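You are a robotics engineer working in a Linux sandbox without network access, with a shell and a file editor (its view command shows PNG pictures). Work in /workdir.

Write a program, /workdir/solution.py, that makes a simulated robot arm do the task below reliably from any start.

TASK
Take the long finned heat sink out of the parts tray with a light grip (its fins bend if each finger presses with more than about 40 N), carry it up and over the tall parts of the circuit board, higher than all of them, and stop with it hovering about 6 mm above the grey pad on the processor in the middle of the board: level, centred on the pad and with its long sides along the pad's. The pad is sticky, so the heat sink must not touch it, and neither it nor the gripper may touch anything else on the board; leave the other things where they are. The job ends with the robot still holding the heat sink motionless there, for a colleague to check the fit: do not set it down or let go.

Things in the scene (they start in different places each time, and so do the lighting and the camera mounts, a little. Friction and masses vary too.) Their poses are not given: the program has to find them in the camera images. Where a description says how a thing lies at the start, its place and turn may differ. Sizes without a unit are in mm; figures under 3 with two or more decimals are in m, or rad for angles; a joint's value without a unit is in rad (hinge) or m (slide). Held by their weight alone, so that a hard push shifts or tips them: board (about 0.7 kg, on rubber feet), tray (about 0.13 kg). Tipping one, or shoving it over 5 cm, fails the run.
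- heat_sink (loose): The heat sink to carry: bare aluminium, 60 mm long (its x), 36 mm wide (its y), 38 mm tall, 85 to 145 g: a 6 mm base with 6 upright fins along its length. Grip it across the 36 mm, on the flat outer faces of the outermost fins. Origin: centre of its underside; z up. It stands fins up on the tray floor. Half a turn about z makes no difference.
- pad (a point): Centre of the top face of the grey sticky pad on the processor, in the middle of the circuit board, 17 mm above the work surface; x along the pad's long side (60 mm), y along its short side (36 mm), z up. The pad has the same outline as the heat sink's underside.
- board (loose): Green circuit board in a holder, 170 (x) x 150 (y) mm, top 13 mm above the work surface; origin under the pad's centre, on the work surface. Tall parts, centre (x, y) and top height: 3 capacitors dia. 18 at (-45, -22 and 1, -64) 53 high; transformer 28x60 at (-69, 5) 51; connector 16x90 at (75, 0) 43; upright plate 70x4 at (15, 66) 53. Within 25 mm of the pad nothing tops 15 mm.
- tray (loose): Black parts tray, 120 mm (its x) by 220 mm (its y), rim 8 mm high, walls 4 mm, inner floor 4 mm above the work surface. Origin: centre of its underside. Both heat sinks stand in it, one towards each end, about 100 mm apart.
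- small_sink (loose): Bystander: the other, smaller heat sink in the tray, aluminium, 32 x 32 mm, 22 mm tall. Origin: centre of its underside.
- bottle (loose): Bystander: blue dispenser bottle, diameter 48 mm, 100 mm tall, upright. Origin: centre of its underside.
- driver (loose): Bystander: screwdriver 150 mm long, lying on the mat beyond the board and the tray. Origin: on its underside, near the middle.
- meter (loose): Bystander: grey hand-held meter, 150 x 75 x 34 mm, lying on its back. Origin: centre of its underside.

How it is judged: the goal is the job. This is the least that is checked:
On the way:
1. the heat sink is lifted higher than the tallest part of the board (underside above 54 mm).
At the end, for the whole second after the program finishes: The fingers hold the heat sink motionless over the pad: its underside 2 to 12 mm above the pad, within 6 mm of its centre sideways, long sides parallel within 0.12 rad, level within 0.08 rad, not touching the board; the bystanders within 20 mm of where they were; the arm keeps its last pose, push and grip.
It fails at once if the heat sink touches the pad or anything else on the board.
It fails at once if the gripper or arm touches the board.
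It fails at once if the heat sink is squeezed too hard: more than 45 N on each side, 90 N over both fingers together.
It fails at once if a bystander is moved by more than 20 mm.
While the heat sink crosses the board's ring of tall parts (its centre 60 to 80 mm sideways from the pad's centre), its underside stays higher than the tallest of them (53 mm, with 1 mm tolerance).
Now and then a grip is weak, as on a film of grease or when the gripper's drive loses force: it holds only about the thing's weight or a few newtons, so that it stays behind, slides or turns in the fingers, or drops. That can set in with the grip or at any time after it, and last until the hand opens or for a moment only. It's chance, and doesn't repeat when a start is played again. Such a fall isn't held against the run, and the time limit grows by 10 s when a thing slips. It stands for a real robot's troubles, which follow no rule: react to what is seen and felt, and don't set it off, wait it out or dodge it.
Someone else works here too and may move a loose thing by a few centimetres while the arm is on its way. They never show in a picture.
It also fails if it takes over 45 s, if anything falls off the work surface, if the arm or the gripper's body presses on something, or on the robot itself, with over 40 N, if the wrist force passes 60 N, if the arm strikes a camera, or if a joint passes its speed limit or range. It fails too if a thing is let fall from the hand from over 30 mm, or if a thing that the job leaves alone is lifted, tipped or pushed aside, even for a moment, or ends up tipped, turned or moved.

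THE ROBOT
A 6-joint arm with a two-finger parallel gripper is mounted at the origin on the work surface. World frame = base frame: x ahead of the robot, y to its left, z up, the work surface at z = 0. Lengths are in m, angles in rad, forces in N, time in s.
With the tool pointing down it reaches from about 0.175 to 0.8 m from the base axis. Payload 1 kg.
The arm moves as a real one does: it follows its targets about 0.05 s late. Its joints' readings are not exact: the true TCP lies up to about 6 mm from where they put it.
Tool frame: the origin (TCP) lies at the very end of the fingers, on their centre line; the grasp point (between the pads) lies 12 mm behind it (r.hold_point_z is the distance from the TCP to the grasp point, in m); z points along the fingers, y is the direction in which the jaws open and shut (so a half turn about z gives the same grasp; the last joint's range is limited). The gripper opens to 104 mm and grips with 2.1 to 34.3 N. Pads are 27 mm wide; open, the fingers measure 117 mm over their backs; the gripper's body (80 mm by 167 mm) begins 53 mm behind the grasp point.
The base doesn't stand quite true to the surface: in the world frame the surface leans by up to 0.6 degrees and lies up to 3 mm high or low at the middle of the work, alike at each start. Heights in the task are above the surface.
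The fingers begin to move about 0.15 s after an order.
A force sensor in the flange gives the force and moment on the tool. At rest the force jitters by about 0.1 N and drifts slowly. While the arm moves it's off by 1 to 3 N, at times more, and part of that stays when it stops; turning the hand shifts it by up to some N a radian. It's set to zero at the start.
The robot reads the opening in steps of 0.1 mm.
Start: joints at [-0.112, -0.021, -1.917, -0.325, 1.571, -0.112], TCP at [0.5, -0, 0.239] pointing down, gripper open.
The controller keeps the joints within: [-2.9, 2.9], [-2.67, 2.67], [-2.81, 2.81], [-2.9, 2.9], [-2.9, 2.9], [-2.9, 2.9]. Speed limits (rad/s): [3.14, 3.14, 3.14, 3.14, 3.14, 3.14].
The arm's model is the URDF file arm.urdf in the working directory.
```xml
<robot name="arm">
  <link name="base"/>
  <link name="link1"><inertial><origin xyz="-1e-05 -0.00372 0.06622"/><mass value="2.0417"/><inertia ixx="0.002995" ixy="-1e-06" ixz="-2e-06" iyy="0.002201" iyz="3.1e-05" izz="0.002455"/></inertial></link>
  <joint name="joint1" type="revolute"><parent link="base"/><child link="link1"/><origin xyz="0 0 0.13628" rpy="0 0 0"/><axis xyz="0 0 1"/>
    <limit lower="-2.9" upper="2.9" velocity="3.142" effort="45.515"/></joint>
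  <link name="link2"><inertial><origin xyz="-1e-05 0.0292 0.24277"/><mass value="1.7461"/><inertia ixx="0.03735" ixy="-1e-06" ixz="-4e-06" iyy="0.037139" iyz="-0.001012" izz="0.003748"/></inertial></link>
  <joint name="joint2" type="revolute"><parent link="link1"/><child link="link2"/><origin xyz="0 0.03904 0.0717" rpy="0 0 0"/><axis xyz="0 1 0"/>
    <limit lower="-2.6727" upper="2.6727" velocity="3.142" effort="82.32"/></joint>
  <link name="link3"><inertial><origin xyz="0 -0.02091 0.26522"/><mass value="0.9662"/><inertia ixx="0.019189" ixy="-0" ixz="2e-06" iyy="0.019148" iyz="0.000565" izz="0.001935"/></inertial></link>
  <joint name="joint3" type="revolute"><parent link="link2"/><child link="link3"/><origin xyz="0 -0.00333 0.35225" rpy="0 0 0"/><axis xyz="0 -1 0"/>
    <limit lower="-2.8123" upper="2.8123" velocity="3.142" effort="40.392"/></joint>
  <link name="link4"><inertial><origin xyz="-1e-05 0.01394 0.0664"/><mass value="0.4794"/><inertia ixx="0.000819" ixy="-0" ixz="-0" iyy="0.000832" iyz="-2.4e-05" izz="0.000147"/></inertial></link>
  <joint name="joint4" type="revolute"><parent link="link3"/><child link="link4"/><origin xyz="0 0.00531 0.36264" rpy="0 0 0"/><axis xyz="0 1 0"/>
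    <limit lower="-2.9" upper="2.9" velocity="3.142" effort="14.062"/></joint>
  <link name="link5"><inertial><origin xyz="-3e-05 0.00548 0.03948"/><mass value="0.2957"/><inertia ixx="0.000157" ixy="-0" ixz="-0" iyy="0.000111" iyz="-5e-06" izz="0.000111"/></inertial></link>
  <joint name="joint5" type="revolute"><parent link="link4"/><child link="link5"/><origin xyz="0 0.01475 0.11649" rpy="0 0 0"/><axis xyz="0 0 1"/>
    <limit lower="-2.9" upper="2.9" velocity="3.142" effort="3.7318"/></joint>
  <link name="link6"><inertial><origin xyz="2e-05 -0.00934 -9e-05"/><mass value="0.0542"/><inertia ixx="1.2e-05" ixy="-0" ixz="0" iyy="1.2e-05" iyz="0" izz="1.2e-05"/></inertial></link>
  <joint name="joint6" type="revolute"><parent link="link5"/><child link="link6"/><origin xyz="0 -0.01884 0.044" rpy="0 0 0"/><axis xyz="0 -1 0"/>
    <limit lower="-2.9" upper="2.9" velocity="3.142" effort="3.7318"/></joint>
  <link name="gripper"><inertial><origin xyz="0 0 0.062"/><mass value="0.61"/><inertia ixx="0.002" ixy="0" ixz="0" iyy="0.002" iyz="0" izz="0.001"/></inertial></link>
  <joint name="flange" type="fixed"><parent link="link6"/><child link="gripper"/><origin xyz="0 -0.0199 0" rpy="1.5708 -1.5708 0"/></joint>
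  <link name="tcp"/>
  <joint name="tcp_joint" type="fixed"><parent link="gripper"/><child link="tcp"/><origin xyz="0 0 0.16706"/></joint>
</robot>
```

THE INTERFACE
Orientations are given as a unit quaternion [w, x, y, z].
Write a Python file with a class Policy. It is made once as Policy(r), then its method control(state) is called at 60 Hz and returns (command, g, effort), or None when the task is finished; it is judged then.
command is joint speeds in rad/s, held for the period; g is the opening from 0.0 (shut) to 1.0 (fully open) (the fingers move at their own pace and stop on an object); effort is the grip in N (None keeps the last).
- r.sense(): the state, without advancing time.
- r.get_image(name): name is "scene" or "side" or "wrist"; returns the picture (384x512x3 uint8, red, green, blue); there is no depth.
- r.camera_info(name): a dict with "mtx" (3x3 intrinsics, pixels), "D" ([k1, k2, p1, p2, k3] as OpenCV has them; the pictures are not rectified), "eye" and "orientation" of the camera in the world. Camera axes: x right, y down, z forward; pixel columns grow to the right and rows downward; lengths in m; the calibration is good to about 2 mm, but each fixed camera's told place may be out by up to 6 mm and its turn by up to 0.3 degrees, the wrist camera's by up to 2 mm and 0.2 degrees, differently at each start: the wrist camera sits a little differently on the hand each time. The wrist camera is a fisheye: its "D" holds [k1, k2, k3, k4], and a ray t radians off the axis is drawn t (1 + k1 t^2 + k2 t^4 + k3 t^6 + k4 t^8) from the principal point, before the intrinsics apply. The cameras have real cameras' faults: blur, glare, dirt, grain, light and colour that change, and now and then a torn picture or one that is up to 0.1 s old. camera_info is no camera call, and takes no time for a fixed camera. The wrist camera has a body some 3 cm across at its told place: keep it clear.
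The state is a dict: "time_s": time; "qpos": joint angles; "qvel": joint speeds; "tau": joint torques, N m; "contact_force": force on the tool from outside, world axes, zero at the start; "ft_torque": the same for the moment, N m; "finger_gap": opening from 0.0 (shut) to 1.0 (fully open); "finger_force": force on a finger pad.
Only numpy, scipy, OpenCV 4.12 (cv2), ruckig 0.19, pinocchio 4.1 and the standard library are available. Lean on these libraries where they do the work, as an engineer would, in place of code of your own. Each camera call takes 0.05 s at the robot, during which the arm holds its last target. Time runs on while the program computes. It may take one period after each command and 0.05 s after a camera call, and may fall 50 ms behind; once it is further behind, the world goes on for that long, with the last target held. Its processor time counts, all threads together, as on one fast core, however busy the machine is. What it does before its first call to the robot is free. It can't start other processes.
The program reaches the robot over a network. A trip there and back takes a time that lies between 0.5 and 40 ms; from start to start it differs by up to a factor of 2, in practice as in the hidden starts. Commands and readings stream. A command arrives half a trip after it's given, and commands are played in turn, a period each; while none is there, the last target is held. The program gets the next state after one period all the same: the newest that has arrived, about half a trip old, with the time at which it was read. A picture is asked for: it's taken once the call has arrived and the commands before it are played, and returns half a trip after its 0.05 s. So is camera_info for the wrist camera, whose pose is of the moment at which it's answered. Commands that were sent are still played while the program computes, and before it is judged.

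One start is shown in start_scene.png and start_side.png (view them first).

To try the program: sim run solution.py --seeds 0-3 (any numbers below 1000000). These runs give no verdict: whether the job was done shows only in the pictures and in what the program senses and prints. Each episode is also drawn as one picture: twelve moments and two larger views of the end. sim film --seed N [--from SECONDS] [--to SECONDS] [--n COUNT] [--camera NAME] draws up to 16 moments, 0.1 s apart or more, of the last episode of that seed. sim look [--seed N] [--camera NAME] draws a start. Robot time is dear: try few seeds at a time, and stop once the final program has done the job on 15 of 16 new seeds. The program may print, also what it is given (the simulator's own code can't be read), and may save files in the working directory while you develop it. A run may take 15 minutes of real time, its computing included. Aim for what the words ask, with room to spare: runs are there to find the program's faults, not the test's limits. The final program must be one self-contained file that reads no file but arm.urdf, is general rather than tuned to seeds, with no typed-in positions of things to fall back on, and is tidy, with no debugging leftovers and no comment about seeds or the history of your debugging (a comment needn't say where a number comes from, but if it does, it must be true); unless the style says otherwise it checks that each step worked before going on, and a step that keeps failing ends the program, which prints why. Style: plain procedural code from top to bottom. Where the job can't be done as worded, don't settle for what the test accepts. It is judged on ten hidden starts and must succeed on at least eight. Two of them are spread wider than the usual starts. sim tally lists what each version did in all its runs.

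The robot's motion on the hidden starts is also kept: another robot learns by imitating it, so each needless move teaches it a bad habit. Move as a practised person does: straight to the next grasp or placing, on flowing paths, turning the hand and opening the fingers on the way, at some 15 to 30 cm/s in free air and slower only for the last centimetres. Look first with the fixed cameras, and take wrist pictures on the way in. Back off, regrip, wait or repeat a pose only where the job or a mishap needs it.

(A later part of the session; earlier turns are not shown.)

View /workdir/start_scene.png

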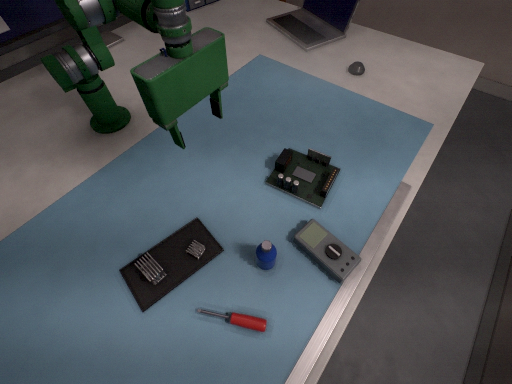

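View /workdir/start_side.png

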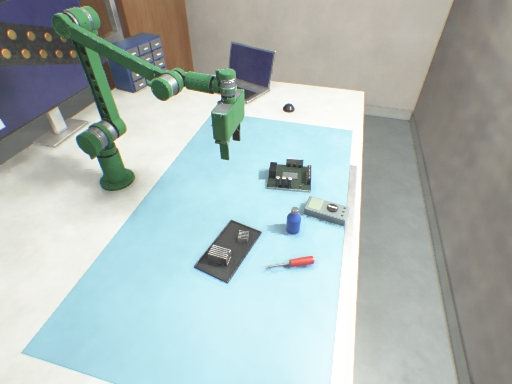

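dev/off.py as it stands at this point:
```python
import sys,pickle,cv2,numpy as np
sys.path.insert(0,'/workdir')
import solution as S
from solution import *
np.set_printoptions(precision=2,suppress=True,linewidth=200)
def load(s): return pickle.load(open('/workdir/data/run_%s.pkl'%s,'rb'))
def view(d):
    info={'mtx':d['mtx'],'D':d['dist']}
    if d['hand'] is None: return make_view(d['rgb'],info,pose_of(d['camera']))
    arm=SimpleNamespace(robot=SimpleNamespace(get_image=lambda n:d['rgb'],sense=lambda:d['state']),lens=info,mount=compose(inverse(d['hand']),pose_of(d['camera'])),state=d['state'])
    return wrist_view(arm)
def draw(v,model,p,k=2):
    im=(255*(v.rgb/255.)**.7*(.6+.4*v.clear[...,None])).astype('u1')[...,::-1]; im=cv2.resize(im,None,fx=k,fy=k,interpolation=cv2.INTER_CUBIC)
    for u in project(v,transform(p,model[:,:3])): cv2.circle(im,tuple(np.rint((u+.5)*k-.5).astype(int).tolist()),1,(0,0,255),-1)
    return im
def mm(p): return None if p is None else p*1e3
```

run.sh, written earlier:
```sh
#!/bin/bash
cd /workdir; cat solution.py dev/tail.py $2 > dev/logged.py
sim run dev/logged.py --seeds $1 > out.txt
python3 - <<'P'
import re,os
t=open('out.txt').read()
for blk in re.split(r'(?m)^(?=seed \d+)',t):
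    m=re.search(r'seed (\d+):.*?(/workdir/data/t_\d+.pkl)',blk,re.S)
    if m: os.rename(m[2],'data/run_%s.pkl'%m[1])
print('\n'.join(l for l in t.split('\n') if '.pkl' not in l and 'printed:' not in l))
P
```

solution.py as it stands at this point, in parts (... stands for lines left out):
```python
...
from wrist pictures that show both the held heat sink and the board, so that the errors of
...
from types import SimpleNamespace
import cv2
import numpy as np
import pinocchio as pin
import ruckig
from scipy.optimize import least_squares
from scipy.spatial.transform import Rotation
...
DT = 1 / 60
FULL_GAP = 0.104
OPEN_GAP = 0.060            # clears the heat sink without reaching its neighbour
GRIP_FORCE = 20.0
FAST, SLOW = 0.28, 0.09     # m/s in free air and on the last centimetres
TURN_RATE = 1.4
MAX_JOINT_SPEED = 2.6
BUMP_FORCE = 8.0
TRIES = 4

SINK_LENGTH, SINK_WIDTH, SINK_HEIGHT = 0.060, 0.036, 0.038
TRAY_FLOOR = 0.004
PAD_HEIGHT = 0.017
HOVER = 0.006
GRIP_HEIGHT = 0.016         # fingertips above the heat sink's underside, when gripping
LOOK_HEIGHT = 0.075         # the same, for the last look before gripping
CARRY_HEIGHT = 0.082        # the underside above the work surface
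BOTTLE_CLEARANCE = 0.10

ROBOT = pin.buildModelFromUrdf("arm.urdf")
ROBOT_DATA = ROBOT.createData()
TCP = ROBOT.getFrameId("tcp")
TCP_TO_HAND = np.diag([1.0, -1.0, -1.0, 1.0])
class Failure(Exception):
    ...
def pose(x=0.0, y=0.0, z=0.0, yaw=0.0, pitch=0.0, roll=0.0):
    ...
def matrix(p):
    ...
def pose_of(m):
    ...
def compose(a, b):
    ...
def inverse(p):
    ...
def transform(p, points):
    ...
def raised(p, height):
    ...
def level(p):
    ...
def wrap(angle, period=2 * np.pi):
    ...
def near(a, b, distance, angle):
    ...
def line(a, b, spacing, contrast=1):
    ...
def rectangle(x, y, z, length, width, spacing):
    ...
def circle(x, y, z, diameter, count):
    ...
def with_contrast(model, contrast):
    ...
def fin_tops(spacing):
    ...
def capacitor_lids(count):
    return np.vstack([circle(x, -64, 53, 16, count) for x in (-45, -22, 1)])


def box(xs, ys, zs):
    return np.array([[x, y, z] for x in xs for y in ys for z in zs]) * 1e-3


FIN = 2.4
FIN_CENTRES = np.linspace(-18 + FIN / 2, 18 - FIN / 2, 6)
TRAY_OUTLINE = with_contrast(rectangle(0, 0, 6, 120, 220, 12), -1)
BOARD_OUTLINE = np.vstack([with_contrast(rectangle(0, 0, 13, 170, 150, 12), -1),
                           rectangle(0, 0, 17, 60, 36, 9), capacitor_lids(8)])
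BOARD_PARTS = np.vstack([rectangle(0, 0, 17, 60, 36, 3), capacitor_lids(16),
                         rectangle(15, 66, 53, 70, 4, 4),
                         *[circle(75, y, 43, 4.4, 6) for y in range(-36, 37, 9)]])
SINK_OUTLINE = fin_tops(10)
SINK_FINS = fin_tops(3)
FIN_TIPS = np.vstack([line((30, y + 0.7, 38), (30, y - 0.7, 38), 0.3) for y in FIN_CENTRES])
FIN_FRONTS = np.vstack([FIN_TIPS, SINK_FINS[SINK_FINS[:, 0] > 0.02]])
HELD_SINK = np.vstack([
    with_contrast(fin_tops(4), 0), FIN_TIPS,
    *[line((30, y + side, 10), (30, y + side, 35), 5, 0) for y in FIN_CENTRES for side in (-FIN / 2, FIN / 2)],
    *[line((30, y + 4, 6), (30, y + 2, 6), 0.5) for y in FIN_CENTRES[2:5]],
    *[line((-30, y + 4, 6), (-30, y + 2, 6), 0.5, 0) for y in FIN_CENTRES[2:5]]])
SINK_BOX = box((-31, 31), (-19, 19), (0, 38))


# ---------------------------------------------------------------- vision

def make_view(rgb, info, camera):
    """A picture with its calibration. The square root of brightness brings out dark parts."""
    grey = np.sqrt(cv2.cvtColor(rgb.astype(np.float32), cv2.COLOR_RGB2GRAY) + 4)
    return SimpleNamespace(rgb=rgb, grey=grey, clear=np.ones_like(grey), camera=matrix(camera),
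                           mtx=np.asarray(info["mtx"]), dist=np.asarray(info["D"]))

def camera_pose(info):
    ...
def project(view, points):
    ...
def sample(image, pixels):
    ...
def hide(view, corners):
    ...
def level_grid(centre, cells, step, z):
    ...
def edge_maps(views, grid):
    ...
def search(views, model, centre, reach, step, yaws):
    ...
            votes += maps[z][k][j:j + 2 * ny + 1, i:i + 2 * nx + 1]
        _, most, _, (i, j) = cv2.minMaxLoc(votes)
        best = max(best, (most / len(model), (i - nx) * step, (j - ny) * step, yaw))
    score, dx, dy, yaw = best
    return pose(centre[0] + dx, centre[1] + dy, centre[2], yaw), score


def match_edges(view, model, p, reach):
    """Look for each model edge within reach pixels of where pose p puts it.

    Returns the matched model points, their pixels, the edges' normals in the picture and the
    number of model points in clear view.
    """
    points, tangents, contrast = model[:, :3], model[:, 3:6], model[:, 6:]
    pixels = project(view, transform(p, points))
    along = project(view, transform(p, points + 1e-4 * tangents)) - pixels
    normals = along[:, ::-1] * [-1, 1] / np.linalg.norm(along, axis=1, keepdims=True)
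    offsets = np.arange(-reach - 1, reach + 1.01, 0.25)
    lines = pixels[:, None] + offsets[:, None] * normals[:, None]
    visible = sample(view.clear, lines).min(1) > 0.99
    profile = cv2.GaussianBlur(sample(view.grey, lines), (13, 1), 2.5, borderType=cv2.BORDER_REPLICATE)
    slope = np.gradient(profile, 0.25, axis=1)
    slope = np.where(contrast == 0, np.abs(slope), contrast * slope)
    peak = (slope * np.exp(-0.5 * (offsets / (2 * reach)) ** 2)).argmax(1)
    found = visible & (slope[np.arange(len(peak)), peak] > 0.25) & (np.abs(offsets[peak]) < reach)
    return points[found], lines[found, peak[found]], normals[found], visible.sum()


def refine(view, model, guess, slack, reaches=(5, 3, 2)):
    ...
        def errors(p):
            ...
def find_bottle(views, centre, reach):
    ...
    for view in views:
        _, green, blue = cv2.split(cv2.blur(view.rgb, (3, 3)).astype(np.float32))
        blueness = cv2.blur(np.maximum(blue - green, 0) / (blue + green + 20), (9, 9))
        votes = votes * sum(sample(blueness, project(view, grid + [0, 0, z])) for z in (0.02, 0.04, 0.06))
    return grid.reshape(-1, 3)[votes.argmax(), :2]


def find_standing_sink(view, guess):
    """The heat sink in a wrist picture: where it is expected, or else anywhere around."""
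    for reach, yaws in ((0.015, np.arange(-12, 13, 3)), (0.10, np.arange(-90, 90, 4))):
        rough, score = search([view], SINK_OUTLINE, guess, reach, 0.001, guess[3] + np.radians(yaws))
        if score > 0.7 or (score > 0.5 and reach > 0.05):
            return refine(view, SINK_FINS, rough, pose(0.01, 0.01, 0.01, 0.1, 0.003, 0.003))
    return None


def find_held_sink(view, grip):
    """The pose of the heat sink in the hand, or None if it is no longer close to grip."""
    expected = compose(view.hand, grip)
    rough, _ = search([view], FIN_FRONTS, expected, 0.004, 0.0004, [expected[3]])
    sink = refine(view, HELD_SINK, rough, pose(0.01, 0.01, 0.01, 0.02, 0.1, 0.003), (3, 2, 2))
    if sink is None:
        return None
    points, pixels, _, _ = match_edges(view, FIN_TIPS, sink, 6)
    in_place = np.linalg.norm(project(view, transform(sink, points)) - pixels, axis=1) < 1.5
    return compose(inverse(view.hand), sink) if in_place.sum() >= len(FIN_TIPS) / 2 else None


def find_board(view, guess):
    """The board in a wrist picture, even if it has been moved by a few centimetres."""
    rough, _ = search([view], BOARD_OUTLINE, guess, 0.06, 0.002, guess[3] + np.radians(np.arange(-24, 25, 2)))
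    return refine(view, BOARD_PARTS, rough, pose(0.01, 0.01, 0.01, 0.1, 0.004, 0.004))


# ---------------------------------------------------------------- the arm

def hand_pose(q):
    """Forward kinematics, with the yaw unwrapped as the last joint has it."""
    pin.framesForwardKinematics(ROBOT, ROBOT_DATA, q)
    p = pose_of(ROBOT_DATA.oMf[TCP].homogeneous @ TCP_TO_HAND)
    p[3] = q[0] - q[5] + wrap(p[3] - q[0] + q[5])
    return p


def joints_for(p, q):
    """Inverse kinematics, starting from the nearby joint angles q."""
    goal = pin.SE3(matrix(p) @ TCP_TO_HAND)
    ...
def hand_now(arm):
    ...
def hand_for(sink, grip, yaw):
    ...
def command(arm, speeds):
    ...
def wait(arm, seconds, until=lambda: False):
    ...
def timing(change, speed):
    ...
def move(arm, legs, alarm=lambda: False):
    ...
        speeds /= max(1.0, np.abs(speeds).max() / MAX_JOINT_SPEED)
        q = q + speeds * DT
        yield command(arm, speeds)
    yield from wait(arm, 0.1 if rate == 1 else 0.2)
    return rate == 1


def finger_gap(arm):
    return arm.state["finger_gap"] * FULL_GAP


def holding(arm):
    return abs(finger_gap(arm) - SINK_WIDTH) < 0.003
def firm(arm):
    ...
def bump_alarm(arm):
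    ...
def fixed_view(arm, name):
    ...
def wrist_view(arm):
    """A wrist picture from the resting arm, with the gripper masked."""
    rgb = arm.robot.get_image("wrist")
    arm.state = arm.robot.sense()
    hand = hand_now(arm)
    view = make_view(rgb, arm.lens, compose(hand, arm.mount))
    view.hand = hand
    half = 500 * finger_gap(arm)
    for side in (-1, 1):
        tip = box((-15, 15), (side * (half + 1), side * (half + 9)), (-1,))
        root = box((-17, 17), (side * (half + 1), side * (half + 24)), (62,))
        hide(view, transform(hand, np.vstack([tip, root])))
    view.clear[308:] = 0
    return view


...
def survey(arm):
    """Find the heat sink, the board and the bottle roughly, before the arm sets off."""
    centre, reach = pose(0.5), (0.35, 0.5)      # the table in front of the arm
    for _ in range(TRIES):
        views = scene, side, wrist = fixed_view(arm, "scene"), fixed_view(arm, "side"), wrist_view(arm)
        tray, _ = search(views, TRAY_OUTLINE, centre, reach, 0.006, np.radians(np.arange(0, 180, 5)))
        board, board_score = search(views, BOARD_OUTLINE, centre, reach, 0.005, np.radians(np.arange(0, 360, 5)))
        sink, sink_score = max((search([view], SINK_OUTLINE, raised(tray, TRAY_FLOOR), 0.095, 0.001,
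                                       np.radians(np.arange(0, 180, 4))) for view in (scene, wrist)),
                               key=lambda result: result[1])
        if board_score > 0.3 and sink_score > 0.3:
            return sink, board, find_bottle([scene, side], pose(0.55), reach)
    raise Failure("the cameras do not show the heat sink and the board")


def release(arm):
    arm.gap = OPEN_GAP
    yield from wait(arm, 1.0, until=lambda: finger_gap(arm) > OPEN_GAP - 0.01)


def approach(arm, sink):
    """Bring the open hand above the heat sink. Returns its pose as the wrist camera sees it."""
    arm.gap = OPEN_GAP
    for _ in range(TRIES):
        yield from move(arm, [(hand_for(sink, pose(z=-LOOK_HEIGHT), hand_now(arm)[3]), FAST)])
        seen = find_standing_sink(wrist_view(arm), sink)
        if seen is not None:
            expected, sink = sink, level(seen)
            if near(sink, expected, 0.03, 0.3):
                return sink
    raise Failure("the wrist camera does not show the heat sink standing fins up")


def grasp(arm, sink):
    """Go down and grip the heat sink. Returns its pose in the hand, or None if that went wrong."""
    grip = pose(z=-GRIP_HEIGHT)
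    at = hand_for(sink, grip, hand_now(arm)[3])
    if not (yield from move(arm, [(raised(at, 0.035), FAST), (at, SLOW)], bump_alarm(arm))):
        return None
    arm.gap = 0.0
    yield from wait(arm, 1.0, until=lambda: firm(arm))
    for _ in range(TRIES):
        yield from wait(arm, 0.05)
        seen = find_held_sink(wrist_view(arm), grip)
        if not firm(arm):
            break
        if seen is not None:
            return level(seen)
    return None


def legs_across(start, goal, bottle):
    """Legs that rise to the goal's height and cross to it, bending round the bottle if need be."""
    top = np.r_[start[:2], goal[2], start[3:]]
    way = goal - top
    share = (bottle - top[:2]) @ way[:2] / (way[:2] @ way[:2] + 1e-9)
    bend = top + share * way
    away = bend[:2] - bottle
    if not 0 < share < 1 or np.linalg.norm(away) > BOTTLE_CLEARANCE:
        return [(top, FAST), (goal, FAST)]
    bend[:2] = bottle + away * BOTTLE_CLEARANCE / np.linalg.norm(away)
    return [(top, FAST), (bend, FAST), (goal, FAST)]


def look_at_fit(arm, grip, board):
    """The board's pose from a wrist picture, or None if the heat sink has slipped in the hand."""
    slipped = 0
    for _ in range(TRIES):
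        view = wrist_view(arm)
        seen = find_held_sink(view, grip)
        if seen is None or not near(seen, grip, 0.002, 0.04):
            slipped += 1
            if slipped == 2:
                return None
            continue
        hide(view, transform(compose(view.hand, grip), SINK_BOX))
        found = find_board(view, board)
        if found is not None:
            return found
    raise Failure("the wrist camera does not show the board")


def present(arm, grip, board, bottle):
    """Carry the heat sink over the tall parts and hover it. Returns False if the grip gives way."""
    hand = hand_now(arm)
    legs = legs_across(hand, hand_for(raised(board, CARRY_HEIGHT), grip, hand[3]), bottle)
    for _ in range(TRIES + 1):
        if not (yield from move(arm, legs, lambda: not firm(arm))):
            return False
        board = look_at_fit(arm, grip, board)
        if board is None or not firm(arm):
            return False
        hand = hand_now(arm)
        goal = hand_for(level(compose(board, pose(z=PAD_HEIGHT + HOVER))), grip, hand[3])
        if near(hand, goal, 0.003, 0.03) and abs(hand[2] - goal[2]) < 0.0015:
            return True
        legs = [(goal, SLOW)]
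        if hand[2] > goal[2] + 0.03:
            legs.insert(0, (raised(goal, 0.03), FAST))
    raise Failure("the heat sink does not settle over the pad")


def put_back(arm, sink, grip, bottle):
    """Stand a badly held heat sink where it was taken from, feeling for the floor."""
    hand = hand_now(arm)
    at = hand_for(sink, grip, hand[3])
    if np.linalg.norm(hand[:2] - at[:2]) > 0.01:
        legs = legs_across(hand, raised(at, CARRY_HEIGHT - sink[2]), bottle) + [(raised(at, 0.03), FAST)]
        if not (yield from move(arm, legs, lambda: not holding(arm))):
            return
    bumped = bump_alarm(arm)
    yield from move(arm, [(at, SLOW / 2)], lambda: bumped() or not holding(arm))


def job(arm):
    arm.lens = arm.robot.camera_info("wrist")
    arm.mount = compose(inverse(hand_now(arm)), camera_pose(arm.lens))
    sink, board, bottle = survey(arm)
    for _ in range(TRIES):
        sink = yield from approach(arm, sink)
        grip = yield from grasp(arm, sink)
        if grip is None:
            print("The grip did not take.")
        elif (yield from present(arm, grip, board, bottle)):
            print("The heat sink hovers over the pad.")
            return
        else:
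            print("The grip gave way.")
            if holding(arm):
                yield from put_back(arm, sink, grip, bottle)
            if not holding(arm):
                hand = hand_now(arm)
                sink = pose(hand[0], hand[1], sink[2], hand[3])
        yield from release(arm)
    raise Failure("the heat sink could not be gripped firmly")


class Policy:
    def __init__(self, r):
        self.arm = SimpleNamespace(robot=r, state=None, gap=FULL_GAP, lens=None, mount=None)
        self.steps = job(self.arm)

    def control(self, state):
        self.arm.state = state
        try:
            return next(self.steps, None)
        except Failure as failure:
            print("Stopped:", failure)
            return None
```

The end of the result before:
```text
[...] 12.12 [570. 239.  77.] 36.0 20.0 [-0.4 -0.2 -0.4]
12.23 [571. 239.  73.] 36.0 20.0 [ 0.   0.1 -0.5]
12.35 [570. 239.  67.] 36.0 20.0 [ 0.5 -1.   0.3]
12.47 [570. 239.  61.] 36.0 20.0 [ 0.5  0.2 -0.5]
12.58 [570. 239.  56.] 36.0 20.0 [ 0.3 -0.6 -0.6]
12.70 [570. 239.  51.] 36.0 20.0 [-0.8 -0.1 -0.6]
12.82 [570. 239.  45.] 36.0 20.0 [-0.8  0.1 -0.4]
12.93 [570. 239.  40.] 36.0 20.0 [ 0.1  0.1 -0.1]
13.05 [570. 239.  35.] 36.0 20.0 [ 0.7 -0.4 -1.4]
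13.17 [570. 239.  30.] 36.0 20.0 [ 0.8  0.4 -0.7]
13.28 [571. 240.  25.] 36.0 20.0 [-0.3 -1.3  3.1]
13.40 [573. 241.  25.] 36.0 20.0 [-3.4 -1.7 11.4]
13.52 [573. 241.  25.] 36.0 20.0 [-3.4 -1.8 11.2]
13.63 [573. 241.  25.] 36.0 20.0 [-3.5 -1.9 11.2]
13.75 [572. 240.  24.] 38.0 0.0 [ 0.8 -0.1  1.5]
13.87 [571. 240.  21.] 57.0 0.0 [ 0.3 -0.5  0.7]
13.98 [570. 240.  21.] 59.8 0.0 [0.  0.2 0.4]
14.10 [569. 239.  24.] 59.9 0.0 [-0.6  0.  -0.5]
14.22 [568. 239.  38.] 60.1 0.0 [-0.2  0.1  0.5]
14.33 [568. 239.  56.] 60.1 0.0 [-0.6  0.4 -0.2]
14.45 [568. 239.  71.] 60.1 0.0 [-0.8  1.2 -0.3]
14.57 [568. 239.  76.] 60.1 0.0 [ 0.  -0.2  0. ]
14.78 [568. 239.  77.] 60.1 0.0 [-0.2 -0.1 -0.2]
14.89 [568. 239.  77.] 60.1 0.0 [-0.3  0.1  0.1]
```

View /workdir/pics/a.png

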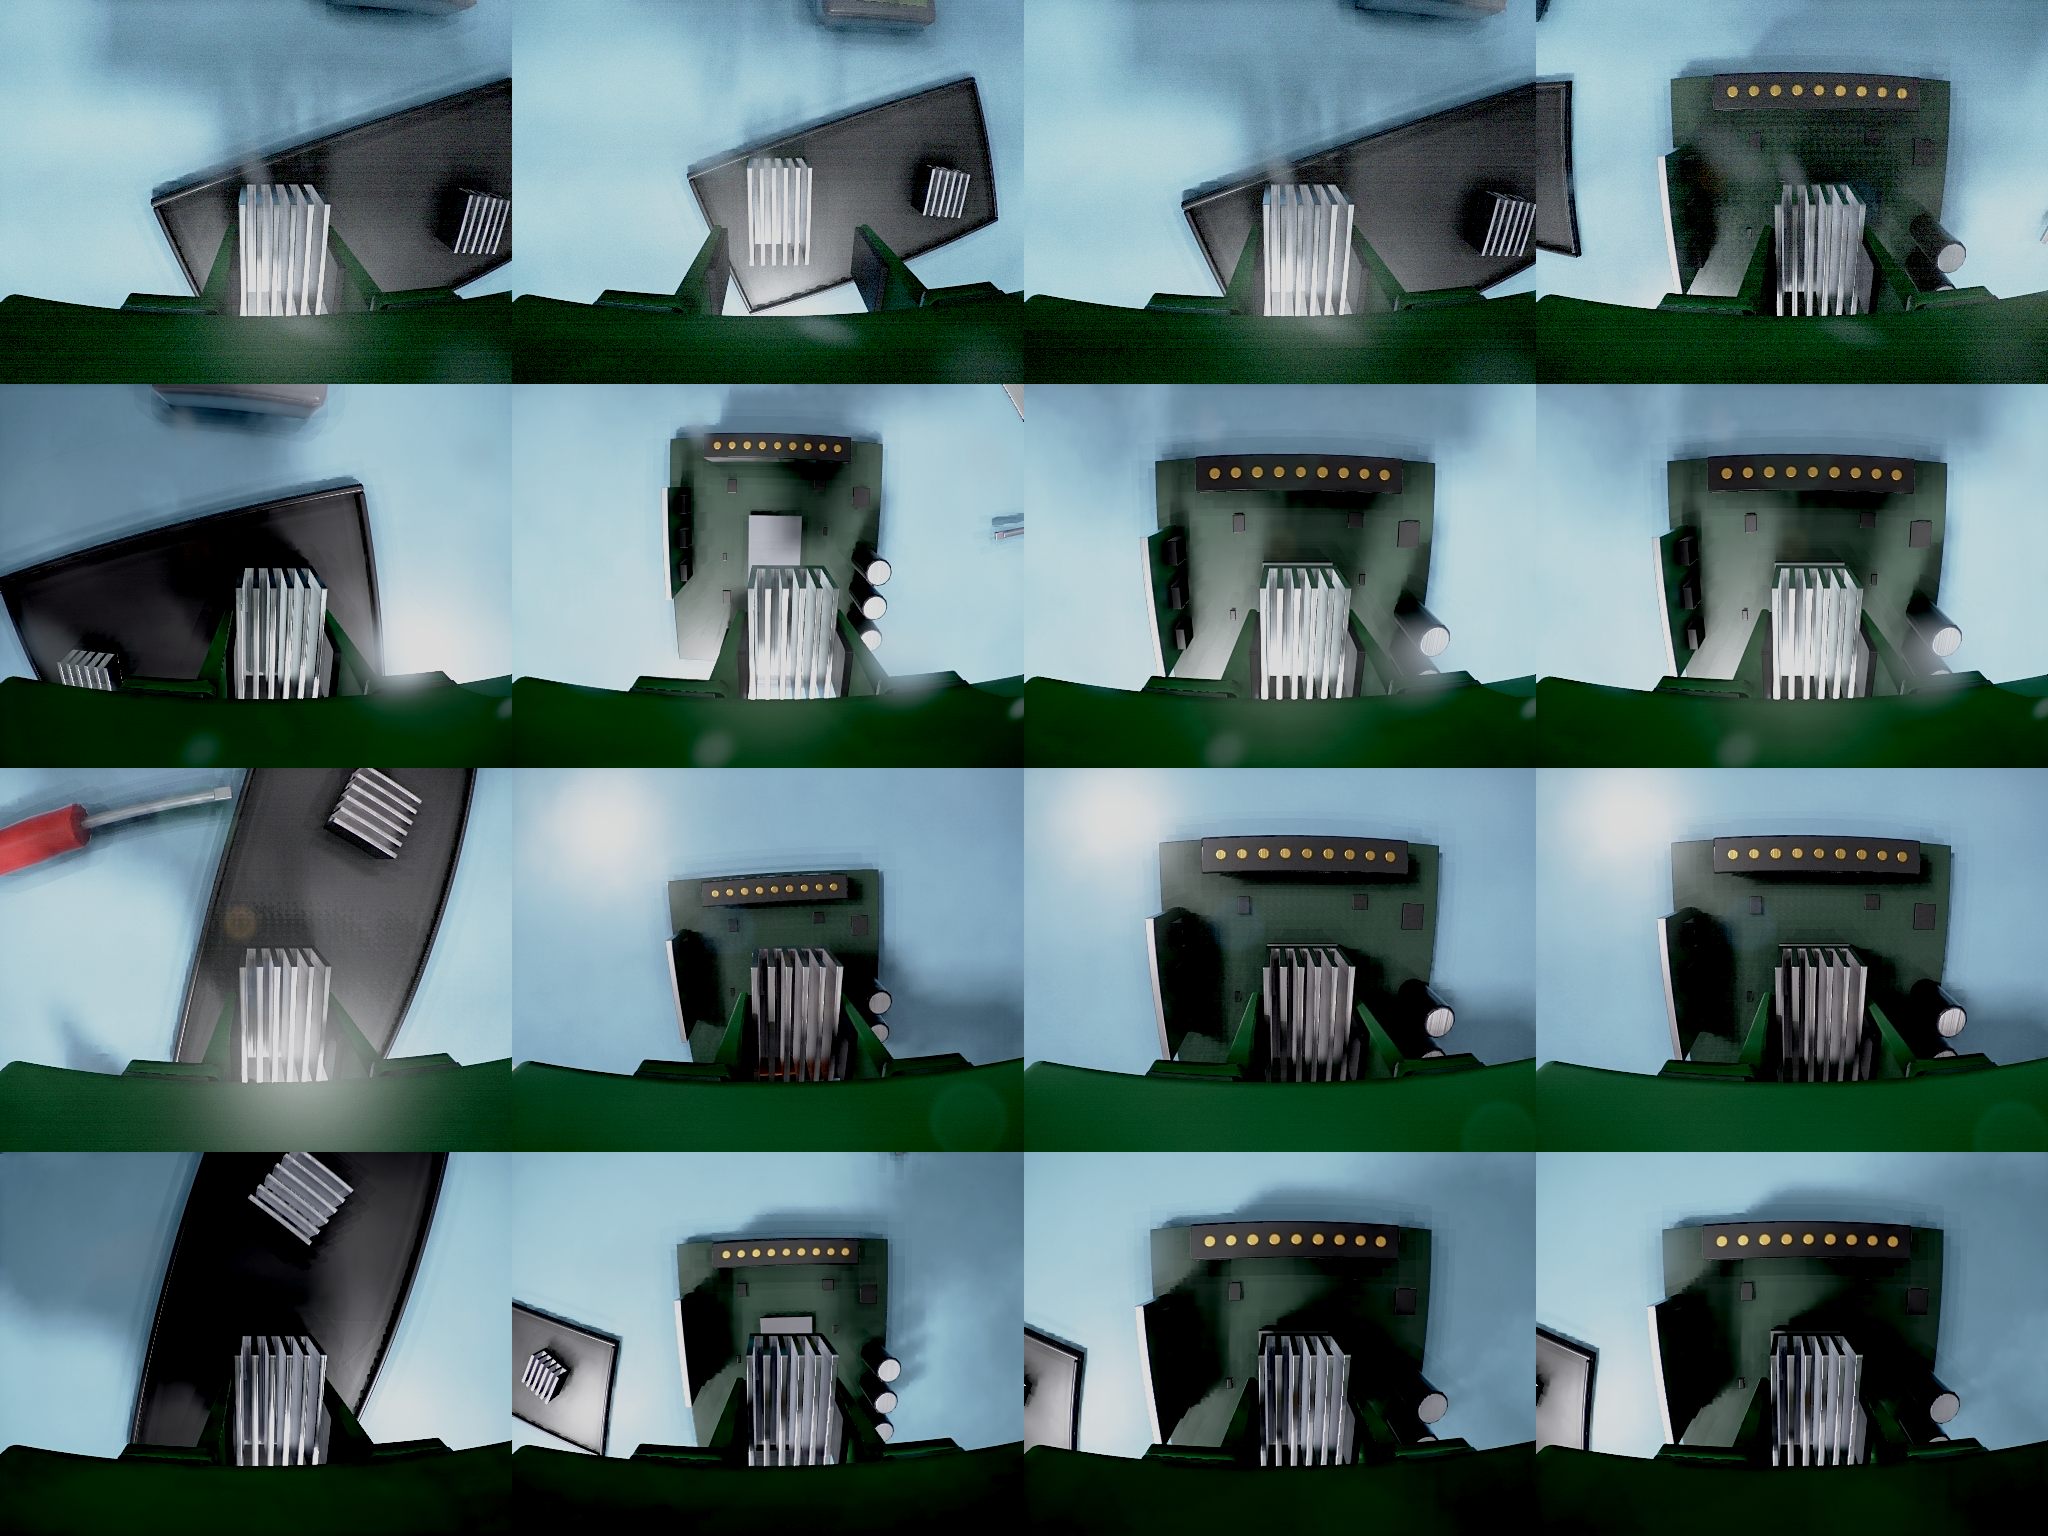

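```bash
cd /workdir; python3 - <<'E'
s=open('solution.py').read()
def rep(a,b):
    global s
    assert a in s,a; s=s.replace(a,b)
def sub(a,b,new):
    global s
    i=s.index(a); j=s.index(b,i); s=s[:i]+new+s[j:]
sub("HELD_SINK = np","SINK_BOX",'''BASE_FRONT = np.vstack([line((30, y + 4, 6), (30, y + 2, 6), 0.5) for y in FIN_CENTRES[2:5]])
BASE_REAR = np.vstack([line((-30, y + 4, 6), (-30, y + 2, 6), 0.5, 0) for y in FIN_CENTRES[2:5]])
FIN_UPRIGHTS = np.vstack([line((30, y + side, 10), (30, y + side, 35), 5, 0)
                          for y in FIN_CENTRES for side in (-FIN / 2, FIN / 2)])
HELD_SINK = np.vstack([with_contrast(fin_tops(4), 0), FIN_TIPS, FIN_UPRIGHTS, BASE_FRONT, BASE_REAR])
''')
sub("def find_standing_sink","# ---------------------------------------------------------------- the arm",'''def find_standing_sink(view, guess):
    """The heat sink in a wrist picture: where it is expected, or else anywhere around."""
    for reach, turns, needed in ((0.015, degrees(-12, 13, 3), 0.7), (0.13, degrees(-90, 90, 3), 0.5)):
        rough, score = search([view], SINK_OUTLINE, guess, reach, 0.001, guess[3] + turns)
        if score > needed:
            return refine(view, SINK_FINS, rough, STANDING_SLACK)
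    return None


def find_held_sink(view, grip, slides=(0.0,), landmarks=(FIN_TIPS,)):
    """The heat sink's pose in the hand, looked for at the given distances below grip.

    Returns None unless each of the landmarks shows where that pose puts it.
    """
    expected = compose(view.hand, grip)
    rough, _ = best_of(search([view], FIN_FRONTS, raised(expected, -slide), 0.004, 0.0004, [expected[3]])
                       for slide in slides)
    sink = refine(view, HELD_SINK, rough, HELD_SLACK, (3, 2, 2))
    if sink is None:
        return None
    for landmark in landmarks:
        points, pixels, _, _ = match_edges(view, landmark, sink, 6)
        in_place = np.linalg.norm(project(view, transform(sink, points)) - pixels, axis=1) < 1.5
        if in_place.sum() < len(landmark) / 2:
            return None
    return compose(inverse(view.hand), sink)


def find_board(view, guess):
    """The board in a wrist picture, even if it has been moved by a few centimetres."""
    rough, _ = search([view], BOARD_OUTLINE, guess, 0.06, 0.002, guess[3] + degrees(-24, 25, 2))
    return refine(view, BOARD_PARTS, rough, STANDING_SLACK)


''')
rep("SINK_BOX = box((-31, 31), (-19, 19), (0, 38))\n","""SINK_BOX = box((-31, 31), (-19, 19), (0, 38))

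STANDING_SLACK = pose(0.01, 0.01, 0.01, 0.1, 0.003, 0.003)
HELD_SLACK = pose(0.01, 0.01, 0.01, 0.02, 0.1, 0.003)
""")
rep("def match_edges(","""def best_of(results):
    return max(results, key=lambda result: result[1])


def match_edges(""")
rep("def wrap(","""def degrees(start, stop, step):
    return np.radians(np.arange(start, stop, step))


def wrap(""")
sub("        tray, _ = search","        if board_score",'''        tray, _ = search(views, TRAY_OUTLINE, centre, reach, 0.006, degrees(0, 180, 5))
        board, board_score = search(views, BOARD_OUTLINE, centre, reach, 0.005, degrees(0, 360, 5))
        floor = raised(tray, TRAY_FLOOR)
        sink, sink_score = best_of(search([view], SINK_OUTLINE, floor, 0.095, 0.001, degrees(0, 180, 4))
                                   for view in (scene, wrist))
''')
sub("def approach(","def grasp(",'''def approach(arm, sink):
    """Bring the open hand above the heat sink. Returns its pose as the wrist camera sees it."""
    arm.gap = OPEN_GAP
    for _ in range(TRIES):
        yield from move(arm, [(hand_for(sink, pose(z=-LOOK_HEIGHT), hand_now(arm)[3]), FAST)])
        seen = find_standing_sink(wrist_view(arm), sink)
        if seen is None:
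            seen, score = search([fixed_view(arm, "scene")], SINK_OUTLINE, sink, 0.16, 0.001, degrees(0, 180, 4))
            if score < 0.35:
                continue
        elif near(seen, sink, 0.035, 0.35):
            return level(seen)
        sink = level(seen)
    raise Failure("the wrist camera does not show the heat sink standing fins up")


def clear_of_board(sink, board):
    """Whether the heat sink and the open fingers around it lie outside the board's outline."""
    corners = np.vstack([SINK_BOX, box((-15, 15), (-42, 42), (0,))])
    on_board = transform(compose(inverse(board), sink), corners)
    return (np.abs(on_board[:, :2]) > BOARD_SIZE / 2).any(1).all()


''')
sub("def look_at_fit","class Policy",'''def look_at_fit(arm, grip, board):
    """The board's pose from a wrist picture, or None if the heat sink has slipped in the hand."""
    in_place = False
    for _ in range(TRIES):
        view = wrist_view(arm)
        seen = find_held_sink(view, grip)
        if seen is not None and near(seen, grip, 0.0025, 0.045):
            in_place = True
            hide(view, transform(compose(view.hand, grip), SINK_BOX))
            found = find_board(view, board)
            if found is not None and abs(found[2]) < 0.012 and np.abs(found[4:]).max() < 0.05:
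                return found
    if in_place:
        raise Failure("the wrist camera does not show the board")
    return None


def grip_after_slip(arm, grip):
    """The heat sink's new pose in the hand if it is held well enough to go on, or else None."""
    if not firm(arm):
        return None
    seen = find_held_sink(wrist_view(arm), grip, np.arange(0, 0.015, 0.002), (FIN_TIPS, BASE_FRONT))
    if seen is None or SINK_HEIGHT + seen[2] < MIN_GRIP_DEPTH or abs(seen[4]) > 0.035:
        return None
    return level(seen)


def present(arm, grip, board, bottle):
    """Carry the heat sink over the tall parts and hover it. Returns False if it needs a new grip."""
    pad = None
    for _ in range(2 * TRIES):
        hand = hand_now(arm)
        if pad is None:
            legs = legs_across(hand, hand_for(raised(board, CARRY_HEIGHT), grip, hand[3]), bottle)
        else:
            legs = legs_down(hand, hand_for(raised(pad, HOVER), grip, hand[3]), SLOW)
        if not (yield from move(arm, legs, lambda: not firm(arm))):
            print("The grip weakened.")
            grip = grip_after_slip(arm, grip)
            if grip is None:
                return False
            continue
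        board = look_at_fit(arm, grip, board)
        if board is None or not firm(arm):
            return False
        pad = level(compose(board, pose(z=PAD_HEIGHT)))
        hand = hand_now(arm)
        goal = hand_for(raised(pad, HOVER), grip, hand[3])
        if near(hand, goal, 0.003, 0.03) and abs(hand[2] - goal[2]) < 0.0015:
            return True
    raise Failure("the heat sink does not settle over the pad")


def put_back(arm, sink, grip, bottle):
    """Stand a badly held heat sink where it was taken from, feeling for the floor."""
    hand = hand_now(arm)
    at = hand_for(sink, grip, hand[3])
    if np.linalg.norm(hand[:2] - at[:2]) < 0.02:
        legs = legs_down(hand, at, SLOW / 2)
    else:
        above = raised(at, CARRY_HEIGHT - sink[2])
        legs = legs_across(hand, above, bottle) + legs_down(above, at, SLOW / 2)
    bumped = bump_alarm(arm)
    yield from move(arm, legs, lambda: bumped() or not holding(arm))


def job(arm):
    arm.lens = arm.robot.camera_info("wrist")
    arm.mount = compose(inverse(hand_now(arm)), camera_pose(arm.lens))
    sink, board, bottle = survey(arm)
    for _ in range(TRIES + 1):
        sink = yield from approach(arm, sink)
        if not clear_of_board(sink, board):
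            raise Failure("the heat sink cannot be gripped without touching the board")
        grip = yield from grasp(arm, sink)
        if grip is None:
            print("The grip did not take.")
        elif (yield from present(arm, grip, board, bottle)):
            print("The heat sink hovers over the pad.")
            return
        else:
            print("The heat sink slipped and needs a new grip.")
            if holding(arm):
                yield from put_back(arm, sink, grip, bottle)
            if not holding(arm):
                hand = hand_now(arm)
                sink = pose(hand[0], hand[1], sink[2], hand[3])
        yield from release(arm)
    raise Failure("the heat sink could not be gripped firmly")


''')
rep("[(raised(at, 0.035), FAST), (at, SLOW)]","legs_down(hand, at, SLOW)")
rep("    at = hand_for(sink, grip, hand_now(arm)[3])\n","    hand = hand_now(arm)\n    at = hand_for(sink, grip, hand[3])\n")
i=s.index("def legs_across"); j=s.index("def look_at_fit"); la=s[i:j]; s=s[:i]+s[j:]
rep("def finger_gap(",la+'''def legs_down(start, goal, speed):
    """Legs that line up above the goal and cover the last centimetres at the given speed."""
    above = raised(goal, 0.033)
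    return [(above, FAST), (goal, speed)] if start[2] > above[2] else [(goal, speed)]


def finger_gap(''')
rep("SINK_LENGTH, SINK_WIDTH, SINK_HEIGHT = 0.060, 0.036, 0.038","SINK_WIDTH, SINK_HEIGHT = 0.036, 0.038\nBOARD_SIZE = np.array([0.170, 0.150])")
rep("CARRY_HEIGHT = ","MIN_GRIP_DEPTH = 0.011      # fingertips below the fins' tops, to go on after a slip\nCARRY_HEIGHT = ")
open('solution.py','w').write(s)
E
python3 - <<'E'
import sys; sys.path.insert(0,'dev')
from off import *
rng=np.random.default_rng(0)
for s in range(12):
    L=load(s); c=L['calls'][0]; o=[]
    for k in (0,2,3):
        v=view(L['views'][k]); a=search([v],SINK_OUTLINE,pose(*c[3][:2],.004),.13,.001,degrees(0,180,3))[1]
        hide(v,transform(c[3],SINK_BOX*1.3)); o+=[a,search([v],SINK_OUTLINE,pose(*c[3][:2],.004),.13,.001,degrees(0,180,3))[1]]
    print(s,np.array(o),find_standing_sink(v,level(c[3])))
    g=None
    for n,i,a,r in L['calls']:
        if n=='find_held_sink' and r is not None: g=level(r)
        if n=='find_board':
            v=view(L['views'][i]); hide(v,transform(compose(v.hand,g),SINK_BOX))
            R=[find_board(v,level(r)+rng.uniform(-1,1,6)*pose(.045,.045,.005,.3)) for _ in range(8)]
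            print('      board',sum(x is None for x in R),mm(np.abs([x-r for x in R if x is not None]).max(0)))
E
```

```text
0 [0.47 0.14 0.77 0.28 0.77 0.22] None
1 [0.82 0.22 0.98 0.34 0.97 0.19] None
      board 0 [0.16 0.13 0.13 0.6  5.35 2.38]
2 [0.7  0.2  0.82 0.32 0.93 0.1 ] None
      board 0 [0.14 0.1  0.07 0.7  4.15 3.02]
      board 0 [0.09 0.03 0.06 0.56 1.77 0.16]
      board 2 [0.33 0.23 0.93 2.53 6.29 0.23]
3 [0.5  0.21 0.33 0.33 0.96 0.33] None
      board 0 [0.08 0.04 0.07 0.63 1.75 0.16]
      board 1 [ 0.57  3.32  5.45 16.7  17.47  1.44]
      board 3 [ 1.84  2.7   2.29 37.07 14.49  9.26]
4 [0.36 0.19 0.97 0.34 0.76 0.3 ] None
      board 0 [0.13 0.02 0.11 0.38 3.4  0.3 ]
      board 5 [ 0.62  0.85  1.5   5.41 17.32  4.29]
5 [0.68 0.28 0.91 0.33 0.92 0.34] None
      board 0 [0.11 0.03 0.06 0.21 3.03 0.16]
      board 1 [0.33 0.18 0.41 1.68 8.12 1.4 ]
6 [0.54 0.18 0.93 0.3  0.89 0.34] None
      board 0 [0.14 0.05 0.05 0.16 3.43 0.28]
      board 4 [ 0.38  1.77  2.11 27.96  9.35 12.07]
7 [0.82 0.16 0.95 0.33 0.94 0.32] None
      board 0 [0.1  0.04 0.04 0.25 2.61 0.37]
      board 3 [ 0.95  3.21  5.67 14.62 12.63 30.08]
8 [0.7  0.22 0.98 0.34 0.92 0.19] None
      board 0 [0.13 0.05 0.09 0.53 3.3  2.93]
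      board 4 [ 0.51  0.11  0.27  4.07 15.67 17.86]
9 [0.84 0.25 0.96 0.35 0.95 0.33] None
      board 0 [0.07 0.01 0.02 0.18 0.69 1.19]
      board 2 [ 0.6   0.53  1.03  5.56 18.03 14.43]
10 [0.74 0.19 0.92 0.32 0.86 0.29] None
      board 0 [0.08 0.02 0.08 0.26 2.17 0.34]
      board 0 [ 0.15  0.85  0.56 14.95 11.92  1.61]
11 [0.69 0.2  0.96 0.31 0.92 0.2 ] None
      board 0 [0.12 0.08 0.08 0.39 3.17 1.75]
      board 4 [0.39 0.18 0.17 0.63 8.91 2.01]
```

```bash
cd /workdir; cat > dev/ba.py <<'E'
from off import *
parts={'pad':rectangle(0,0,17,60,36,3),'lids':capacitor_lids(16),'plate':rectangle(15,66,53,70,4,4),'pins':np.vstack([circle(75,y,43,4.4,6) for y in range(-36,37,9)]),
 'conn':with_contrast(rectangle(75,0,43,16,90,4),0),'trafo':with_contrast(rectangle(-69,5,51,28,60,4),0)}
obs=[];P0=[]
for s in range(2,12):
    L=load(s)
    for n,i,a,r in L['calls']:
        if n=='find_held_sink' and r is not None: g=level(r)
        if n=='find_board':
            v=view(L['views'][i]); hide(v,transform(compose(v.hand,g),SINK_BOX)); obs.append((v,[match_edges(v,m,r,3) for m in parts.values()])); P0.append(r)
    v=view(L['views'][2]); a=[c for c in L['calls'] if c[0]=='find_board'][0][2][0]; r=find_board(v,a)
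    if r is not None: obs.append((v,[match_edges(v,m,r,2) for m in parts.values()])); P0.append(r)
names=list(parts)
def out(k,P):
    m=parts[names[k]]; idx=np.argmin(((P[:,None]-m[None,:,:3])**2).sum(2),1); t=m[idx,3:6]; return np.c_[-t[:,1],t[:,0],0*t[:,0]]
O=[[out(k,m[0]) for k,m in enumerate(M)] for v,M in obs]
def f(x):
    d=x[:24].reshape(6,4); e=[d[0,:3]*1e6,d.ravel()*200]
    for (v,M),p,o in zip(obs,x[24:].reshape(-1,6),O):
        for k,(P,px,n,_) in enumerate(M): e.append(((project(v,transform(p,P+d[k,:3]+d[k,3]*o[k]))-px)*n).sum(1))
        e.append(p[4:]/.02)
    return np.concatenate(e)
r=least_squares(f,np.r_[np.zeros(24),np.ravel(P0)],loss='soft_l1',f_scale=.3,x_scale='jac',max_nfev=25)
for n,d in zip(names,r.x[:24].reshape(6,4)): print(n,d*1e3)
print(np.median(abs(r.fun))); print(r.x[24:].reshape(-1,6)*1e3)
E
python3 dev/ba.py
```

```text
pad [0.   0.   0.   0.11]
lids [-0.28 -0.08 -0.53 -0.55]
plate [-0.14 -0.05 -0.61 -0.12]
pins [-0.01  0.05  0.4  -0.03]
conn [ 0.21  0.07 -0.43 -0.28]
trafo [-0.47 -0.12 -0.82 -0.41]
0.1806917491278765
[[ 534.51 -151.64   -1.16   53.7   -10.75   16.86]
 [ 534.5  -152.65   -1.11   54.36  -12.52    3.65]
 [ 533.7  -152.59   -0.89   55.23   -3.71    3.48]
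 [ 517.89 -143.3    -1.91   56.46  -17.26    3.9 ]
 [ 543.63  232.43   -0.06  618.79   -9.72   -0.63]
 [ 543.56  231.87    0.18  618.9   -11.19   -3.03]
 [ 543.49  231.84    0.06  621.27  -12.16  -10.29]
 [ 558.34  210.36    1.89  620.12   -4.59   -8.39]
 [ 572.08 -221.12   -3.02   45.81  -12.99    4.16]
 [ 571.3  -221.72   -2.34   44.36   -9.09    1.1 ]
 [ 571.41 -221.53   -4.17   45.35  -10.8     8.12]
 [ 452.72   69.66   -1.75  276.69   -5.86    1.32]
 [ 452.07   69.15   -1.75  276.39   -8.46    4.83]
 [ 454.11   69.88   -2.87  277.18   -9.98   -3.34]
 [ 628.3   -83.51    0.93  381.56  -13.95    3.31]
 [ 627.51  -84.42    1.38  382.57   -6.73    4.98]
 [ 627.94  -84.45    0.37  380.98   -7.77    1.71]
 [ 396.45  260.24   -1.37  209.85   -8.41    4.51]
 [ 395.84  260.09   -0.71  211.41   -4.7     5.58]
 [ 398.23  261.37   -1.81  213.55   -3.74    2.9 ]
 [ 648.47 -204.96   -0.42  854.93   -6.97   -9.77]
 [ 647.34 -205.85    0.09  854.03   -1.06  -12.89]
 [ 637.61 -219.43   -0.81  853.03   -7.27   -7.85]
 [ 445.83  283.07   -0.89  843.68   -7.52   -9.49]
 [ 445.17  282.63   -0.38  843.38   -2.34   -9.96]
 [ 466.91  295.     -1.73  843.46   -7.02   -9.9 ]
 [ 516.73 -197.9    -1.97  124.5    -7.03   -1.28]
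 [ 516.05 -197.39   -1.79  124.79   -3.25    5.16]
 [ 516.5  -196.29   -3.51  116.23   -4.16    8.82]
 [ 390.26 -228.52   -2.99  -15.73   -9.46   -1.98]
 [ 389.6  -228.18   -2.68  -17.21  -10.54   -0.77]
 [ 389.9  -226.67   -2.87   -8.12  -16.06    8.81]]
```

```bash
cd /workdir; python3 - <<'E'
s=open('solution.py').read()
def rep(a,b):
    global s
    assert a in s,a; s=s.replace(a,b)
def sub(a,b,new):
    global s
    i=s.index(a); j=s.index(b,i); s=s[:i]+new+s[j:]
rep("53, 16, count","53, 15, count")
sub("BOARD_PARTS =","SINK_OUTLINE =",'''PLATE_TOP = rectangle(15, 66, 53, 70, 4, 4)
CONNECTOR_PINS = np.vstack([circle(75, y, 44, 4.4, 6) for y in range(-36, 37, 9)])
BOARD_CLOSE_UP = np.vstack([BOARD_OUTLINE, PLATE_TOP, CONNECTOR_PINS[::2]])
BOARD_PARTS = np.vstack([rectangle(0, 0, 17, 60, 36, 3), capacitor_lids(20), PLATE_TOP, CONNECTOR_PINS,
                         with_contrast(rectangle(75, 0, 43, 16, 90, 6), 0),
                         with_contrast(rectangle(-69, 5, 51, 28, 60, 6), 0)])
''')
rep("search([view], BOARD_OUTLINE, guess","search([view], BOARD_CLOSE_UP, guess")
open('solution.py','w').write(s)
E
cat > dev/tb.py <<'E'
from off import *
rng=np.random.default_rng(0)
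for s in sys.argv[1:]:
    L=load(s); o=[]
    for n,i,a,r in L['calls']:
        if n=='find_held_sink' and r is not None: g=level(r)
        if n=='find_board' and r is not None:
            v=view(L['views'][i]); hide(v,transform(compose(v.hand,g),SINK_BOX)); r=find_board(v,r)
            if r is None: o.append('NONE'); continue
            R=[find_board(v,level(r)+rng.uniform(-1,1,6)*pose(.045,.045,.005 if v.hand[2]>.08 else .002,.3)) for _ in range(8)]
            o+=[mm(r[:3]),sum(x is None for x in R),mm(np.abs([x-r for x in R+[r] if x is not None]).max(0))[:4],'|']
    print(s,*o)
E
python3 dev/tb.py 2 3 4 5 6 7 8 9 10 11
```

```text
2 [ 534.29 -152.15   -1.91] 0 [0.01 0.01 0.03 0.18] | [ 534.24 -152.79   -1.6 ] 0 [0.02 0.01 0.02 0.14] | [ 533.57 -152.67   -1.37] 0 [0.02 0.05 0.1  0.79] |
3 [543.32 232.36  -0.75] 0 [0.01 0.02 0.05 0.17] | [543.41 231.65  -0.28] 0 [0.04 0.01 0.01 0.14] | [543.35 231.59  -0.31] 0 [0.65 0.4  0.76 2.97] |
4 [ 571.71 -221.26   -3.44] 0 [0.02 0.01 0.06 0.16] | [ 571.03 -221.81   -2.77] 0 [0.04 0.02 0.06 0.28] |
5 [452.52  69.52  -2.28] 0 [0.01 0.02 0.02 0.2 ] | [451.78  68.91  -2.14] 0 [0.02 0.01 0.01 0.19] |
6 [627.91 -83.79   0.47] 0 [0.03 0.01 0.03 0.18] | [627.33 -84.63   0.96] 0 [0.02 0.03 0.11 0.68] |
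7 [396.25 260.02  -1.8 ] 0 [0.   0.02 0.02 0.12] | [395.69 259.9   -1.27] 0 [0.01 0.01 0.02 0.08] |
8 [ 648.36 -205.14   -0.67] 0 [0.02 0.02 0.02 0.33] | [ 647.42 -205.96   -0.35] 0 [0.04 0.03 0.03 0.5 ] |
9 [445.4  282.92  -1.29] 0 [0.07 0.04 0.14 0.8 ] | [445.13 282.4   -0.78] 0 [0.52 0.46 0.28 4.71] |
10 [ 516.5  -197.99   -2.53] 0 [0.01 0.02 0.02 0.08] | [ 515.94 -197.55   -2.33] 0 [0.01 0.01 0.04 0.19] |
11 [ 390.09 -228.52   -3.56] 0 [0.03 0.06 0.05 0.18] | [ 389.23 -228.29   -3.02] 0 [0.03 0.04 0.07 0.31] |
```

```bash
cd /workdir; cat > dev/touch.py <<'E'
_job=job; _survey=survey; _hf=hand_for; _present=present
def survey(arm):
    s,b,o=_survey(arm); return s+pose(.022,-.02,0,.25),b,o
def present(arm,grip,board,bottle):
    global hand_for
    hand_for=lambda s,g,y:_hf(s,g,np.arctan2(board[1],board[0])+wrap(board[3]+np.pi-np.arctan2(board[1],board[0])))
    o=yield from _present(arm,grip,board,bottle); hand_for=_hf; return o
def job(arm):
    yield from _job(arm)
    yield from wait(arm,.5)
    h=hand_now(arm); f0=arm.state['contact_force'][2]; log=[]
    def al():
        log.append((1e3*(h[2]-hand_now(arm)[2]),arm.state['contact_force'][2]-f0)); return log[-1][1]>5
    yield from move(arm,[(raised(h,-.014),.006)],al)
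    print('yaw',h[3],'touch',np.round(log[-24::3],1).tolist())
E
dev/run.sh 0,1,14,19 dev/touch.py | grep -v drawn
```

```text
seed 0: ran (10.72 s, 0.55 s of it while the program computed)
  peaks (forces smoothed over 0.04 s; joint_speed as a share of its limit): {'wrist_N': 6.38, 'joint_speed': 0.3}
    1.99 find_standing_sink 3 [ 0.5776  0.1252  0.0055  0.6108 -0.0002  0.    ] 202ms
    3.75 find_held_sink 4 [-0.0008 -0.0016 -0.0181 -0.0041 -0.0104 -0.0004] 23ms
    6.07 find_held_sink 5 [-0.0007 -0.0015 -0.0178 -0.0055 -0.0115  0.0013] 17ms
    6.07 find_board 5 [ 0.5654 -0.2101 -0.0011  6.2534 -0.0014 -0.0013] 39ms
    7.20 find_held_sink 6 [-0.0007 -0.0015 -0.0181 -0.0038 -0.0121  0.0014] 25ms
    7.20 find_board 6 [ 0.5648 -0.2105 -0.0007  6.2523 -0.0001 -0.001 ] 51ms
    The heat sink hovers over the pad.
    yaw -0.025745068553218786 touch [[4.3, 0.3], [4.6, 0.2], [5.0, 0.1], [5.3, 0.3], [5.4, 0.7], [5.4, 2.8], [5.4, 3.2], [5.4, 4.5]]
seed 1: ran (10.56 s, 0.42 s of it while the program computed)
  peaks (forces smoothed over 0.04 s; joint_speed as a share of its limit): {'wrist_N': 7.2, 'joint_speed': 0.43}
    2.08 find_standing_sink 3 [ 0.584  -0.0442  0.0018  1.469  -0.0002 -0.0003] 137ms
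    3.76 find_held_sink 4 [ 0.0014  0.0002 -0.0151  0.0017  0.0058  0.0011] 19ms
    5.83 find_held_sink 5 [ 0.0014  0.0004 -0.0153 -0.0022  0.0032  0.0056] 22ms
    5.83 find_board 5 [ 0.408   0.1637 -0.0017  1.0469 -0.0103 -0.0061] 47ms
    7.03 find_held_sink 6 [ 0.0014  0.0005 -0.0152 -0.0009  0.0044  0.0071] 15ms
    7.03 find_board 6 [ 0.4075  0.1638 -0.0014  1.0454 -0.0112 -0.0066] 43ms
    The heat sink hovers over the pad.
    yaw -2.0950645281100897 touch [[4.9, 0.1], [5.2, 0.3], [5.5, 0.0], [5.8, -0.0], [6.1, 0.0], [6.2, 1.7], [6.2, 3.3], [6.2, 4.4]]
seed 14: ran (10.75 s, 0.47 s of it while the program computed)
  peaks (forces smoothed over 0.04 s; joint_speed as a share of its limit): {'wrist_N': 6.17, 'joint_speed': 0.37}
    1.94 find_standing_sink 3 [ 0.5024 -0.1173  0.0014  1.6999 -0.0003 -0.0003] 185ms
    3.62 find_held_sink 4 [ 0.0009 -0.0015 -0.0152  0.0011  0.0001  0.0012] 27ms
    5.94 find_held_sink 5 [ 0.0008 -0.0016 -0.0154  0.0029 -0.0003 -0.0003] 24ms
    5.94 find_board 5 [ 0.6233  0.2054 -0.0004  0.9413 -0.0078 -0.0051] 52ms
    7.13 find_held_sink 6 [ 0.0009 -0.0015 -0.0157  0.0029 -0.0013  0.002 ] 28ms
    7.13 find_board 6 [ 0.6225  0.2059 -0.0002  0.9407 -0.0065 -0.0048] 56ms
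    The heat sink hovers over the pad.
    yaw -2.200674285630632 touch [[4.7, 0.5], [5.1, 0.7], [5.4, 1.2], [5.4, 1.6], [5.5, 2.2], [5.5, 2.7], [5.5, 3.7], [5.6, 4.8]]
seed 19: ran (10.79 s, 0.47 s of it while the program computed)
  peaks (forces smoothed over 0.04 s; joint_speed as a share of its limit): {'wrist_N': 6.63, 'joint_speed': 0.23}
    1.90 find_standing_sink 3 [ 0.5971 -0.065   0.0026  0.0379 -0.0005  0.0001] 174ms
    3.62 find_held_sink 4 [-0.0006  0.0001 -0.0163 -0.0015 -0.0133  0.0027] 28ms
    5.93 find_held_sink 5 [-0.0005  0.0001 -0.0165 -0.0017 -0.0164  0.0038] 19ms
    5.93 find_board 5 [ 0.5053  0.2572 -0.0011  0.0139 -0.0019  0.0001] 47ms
    7.14 find_held_sink 6 [-0.0006  0.0002 -0.0163 -0.0025 -0.0125  0.0059] 20ms
    7.14 find_board 6 [ 0.5044  0.2572 -0.0008  0.016  -0.0004  0.0003] 46ms
    The heat sink hovers over the pad.
    yaw 0.01576770864075777 touch [[5.1, 0.1], [5.4, -0.1], [5.7, 0.2], [6.0, -0.0], [6.3, 1.5], [6.3, 2.3], [6.3, 3.2], [6.3, 4.4]]
4 run
```

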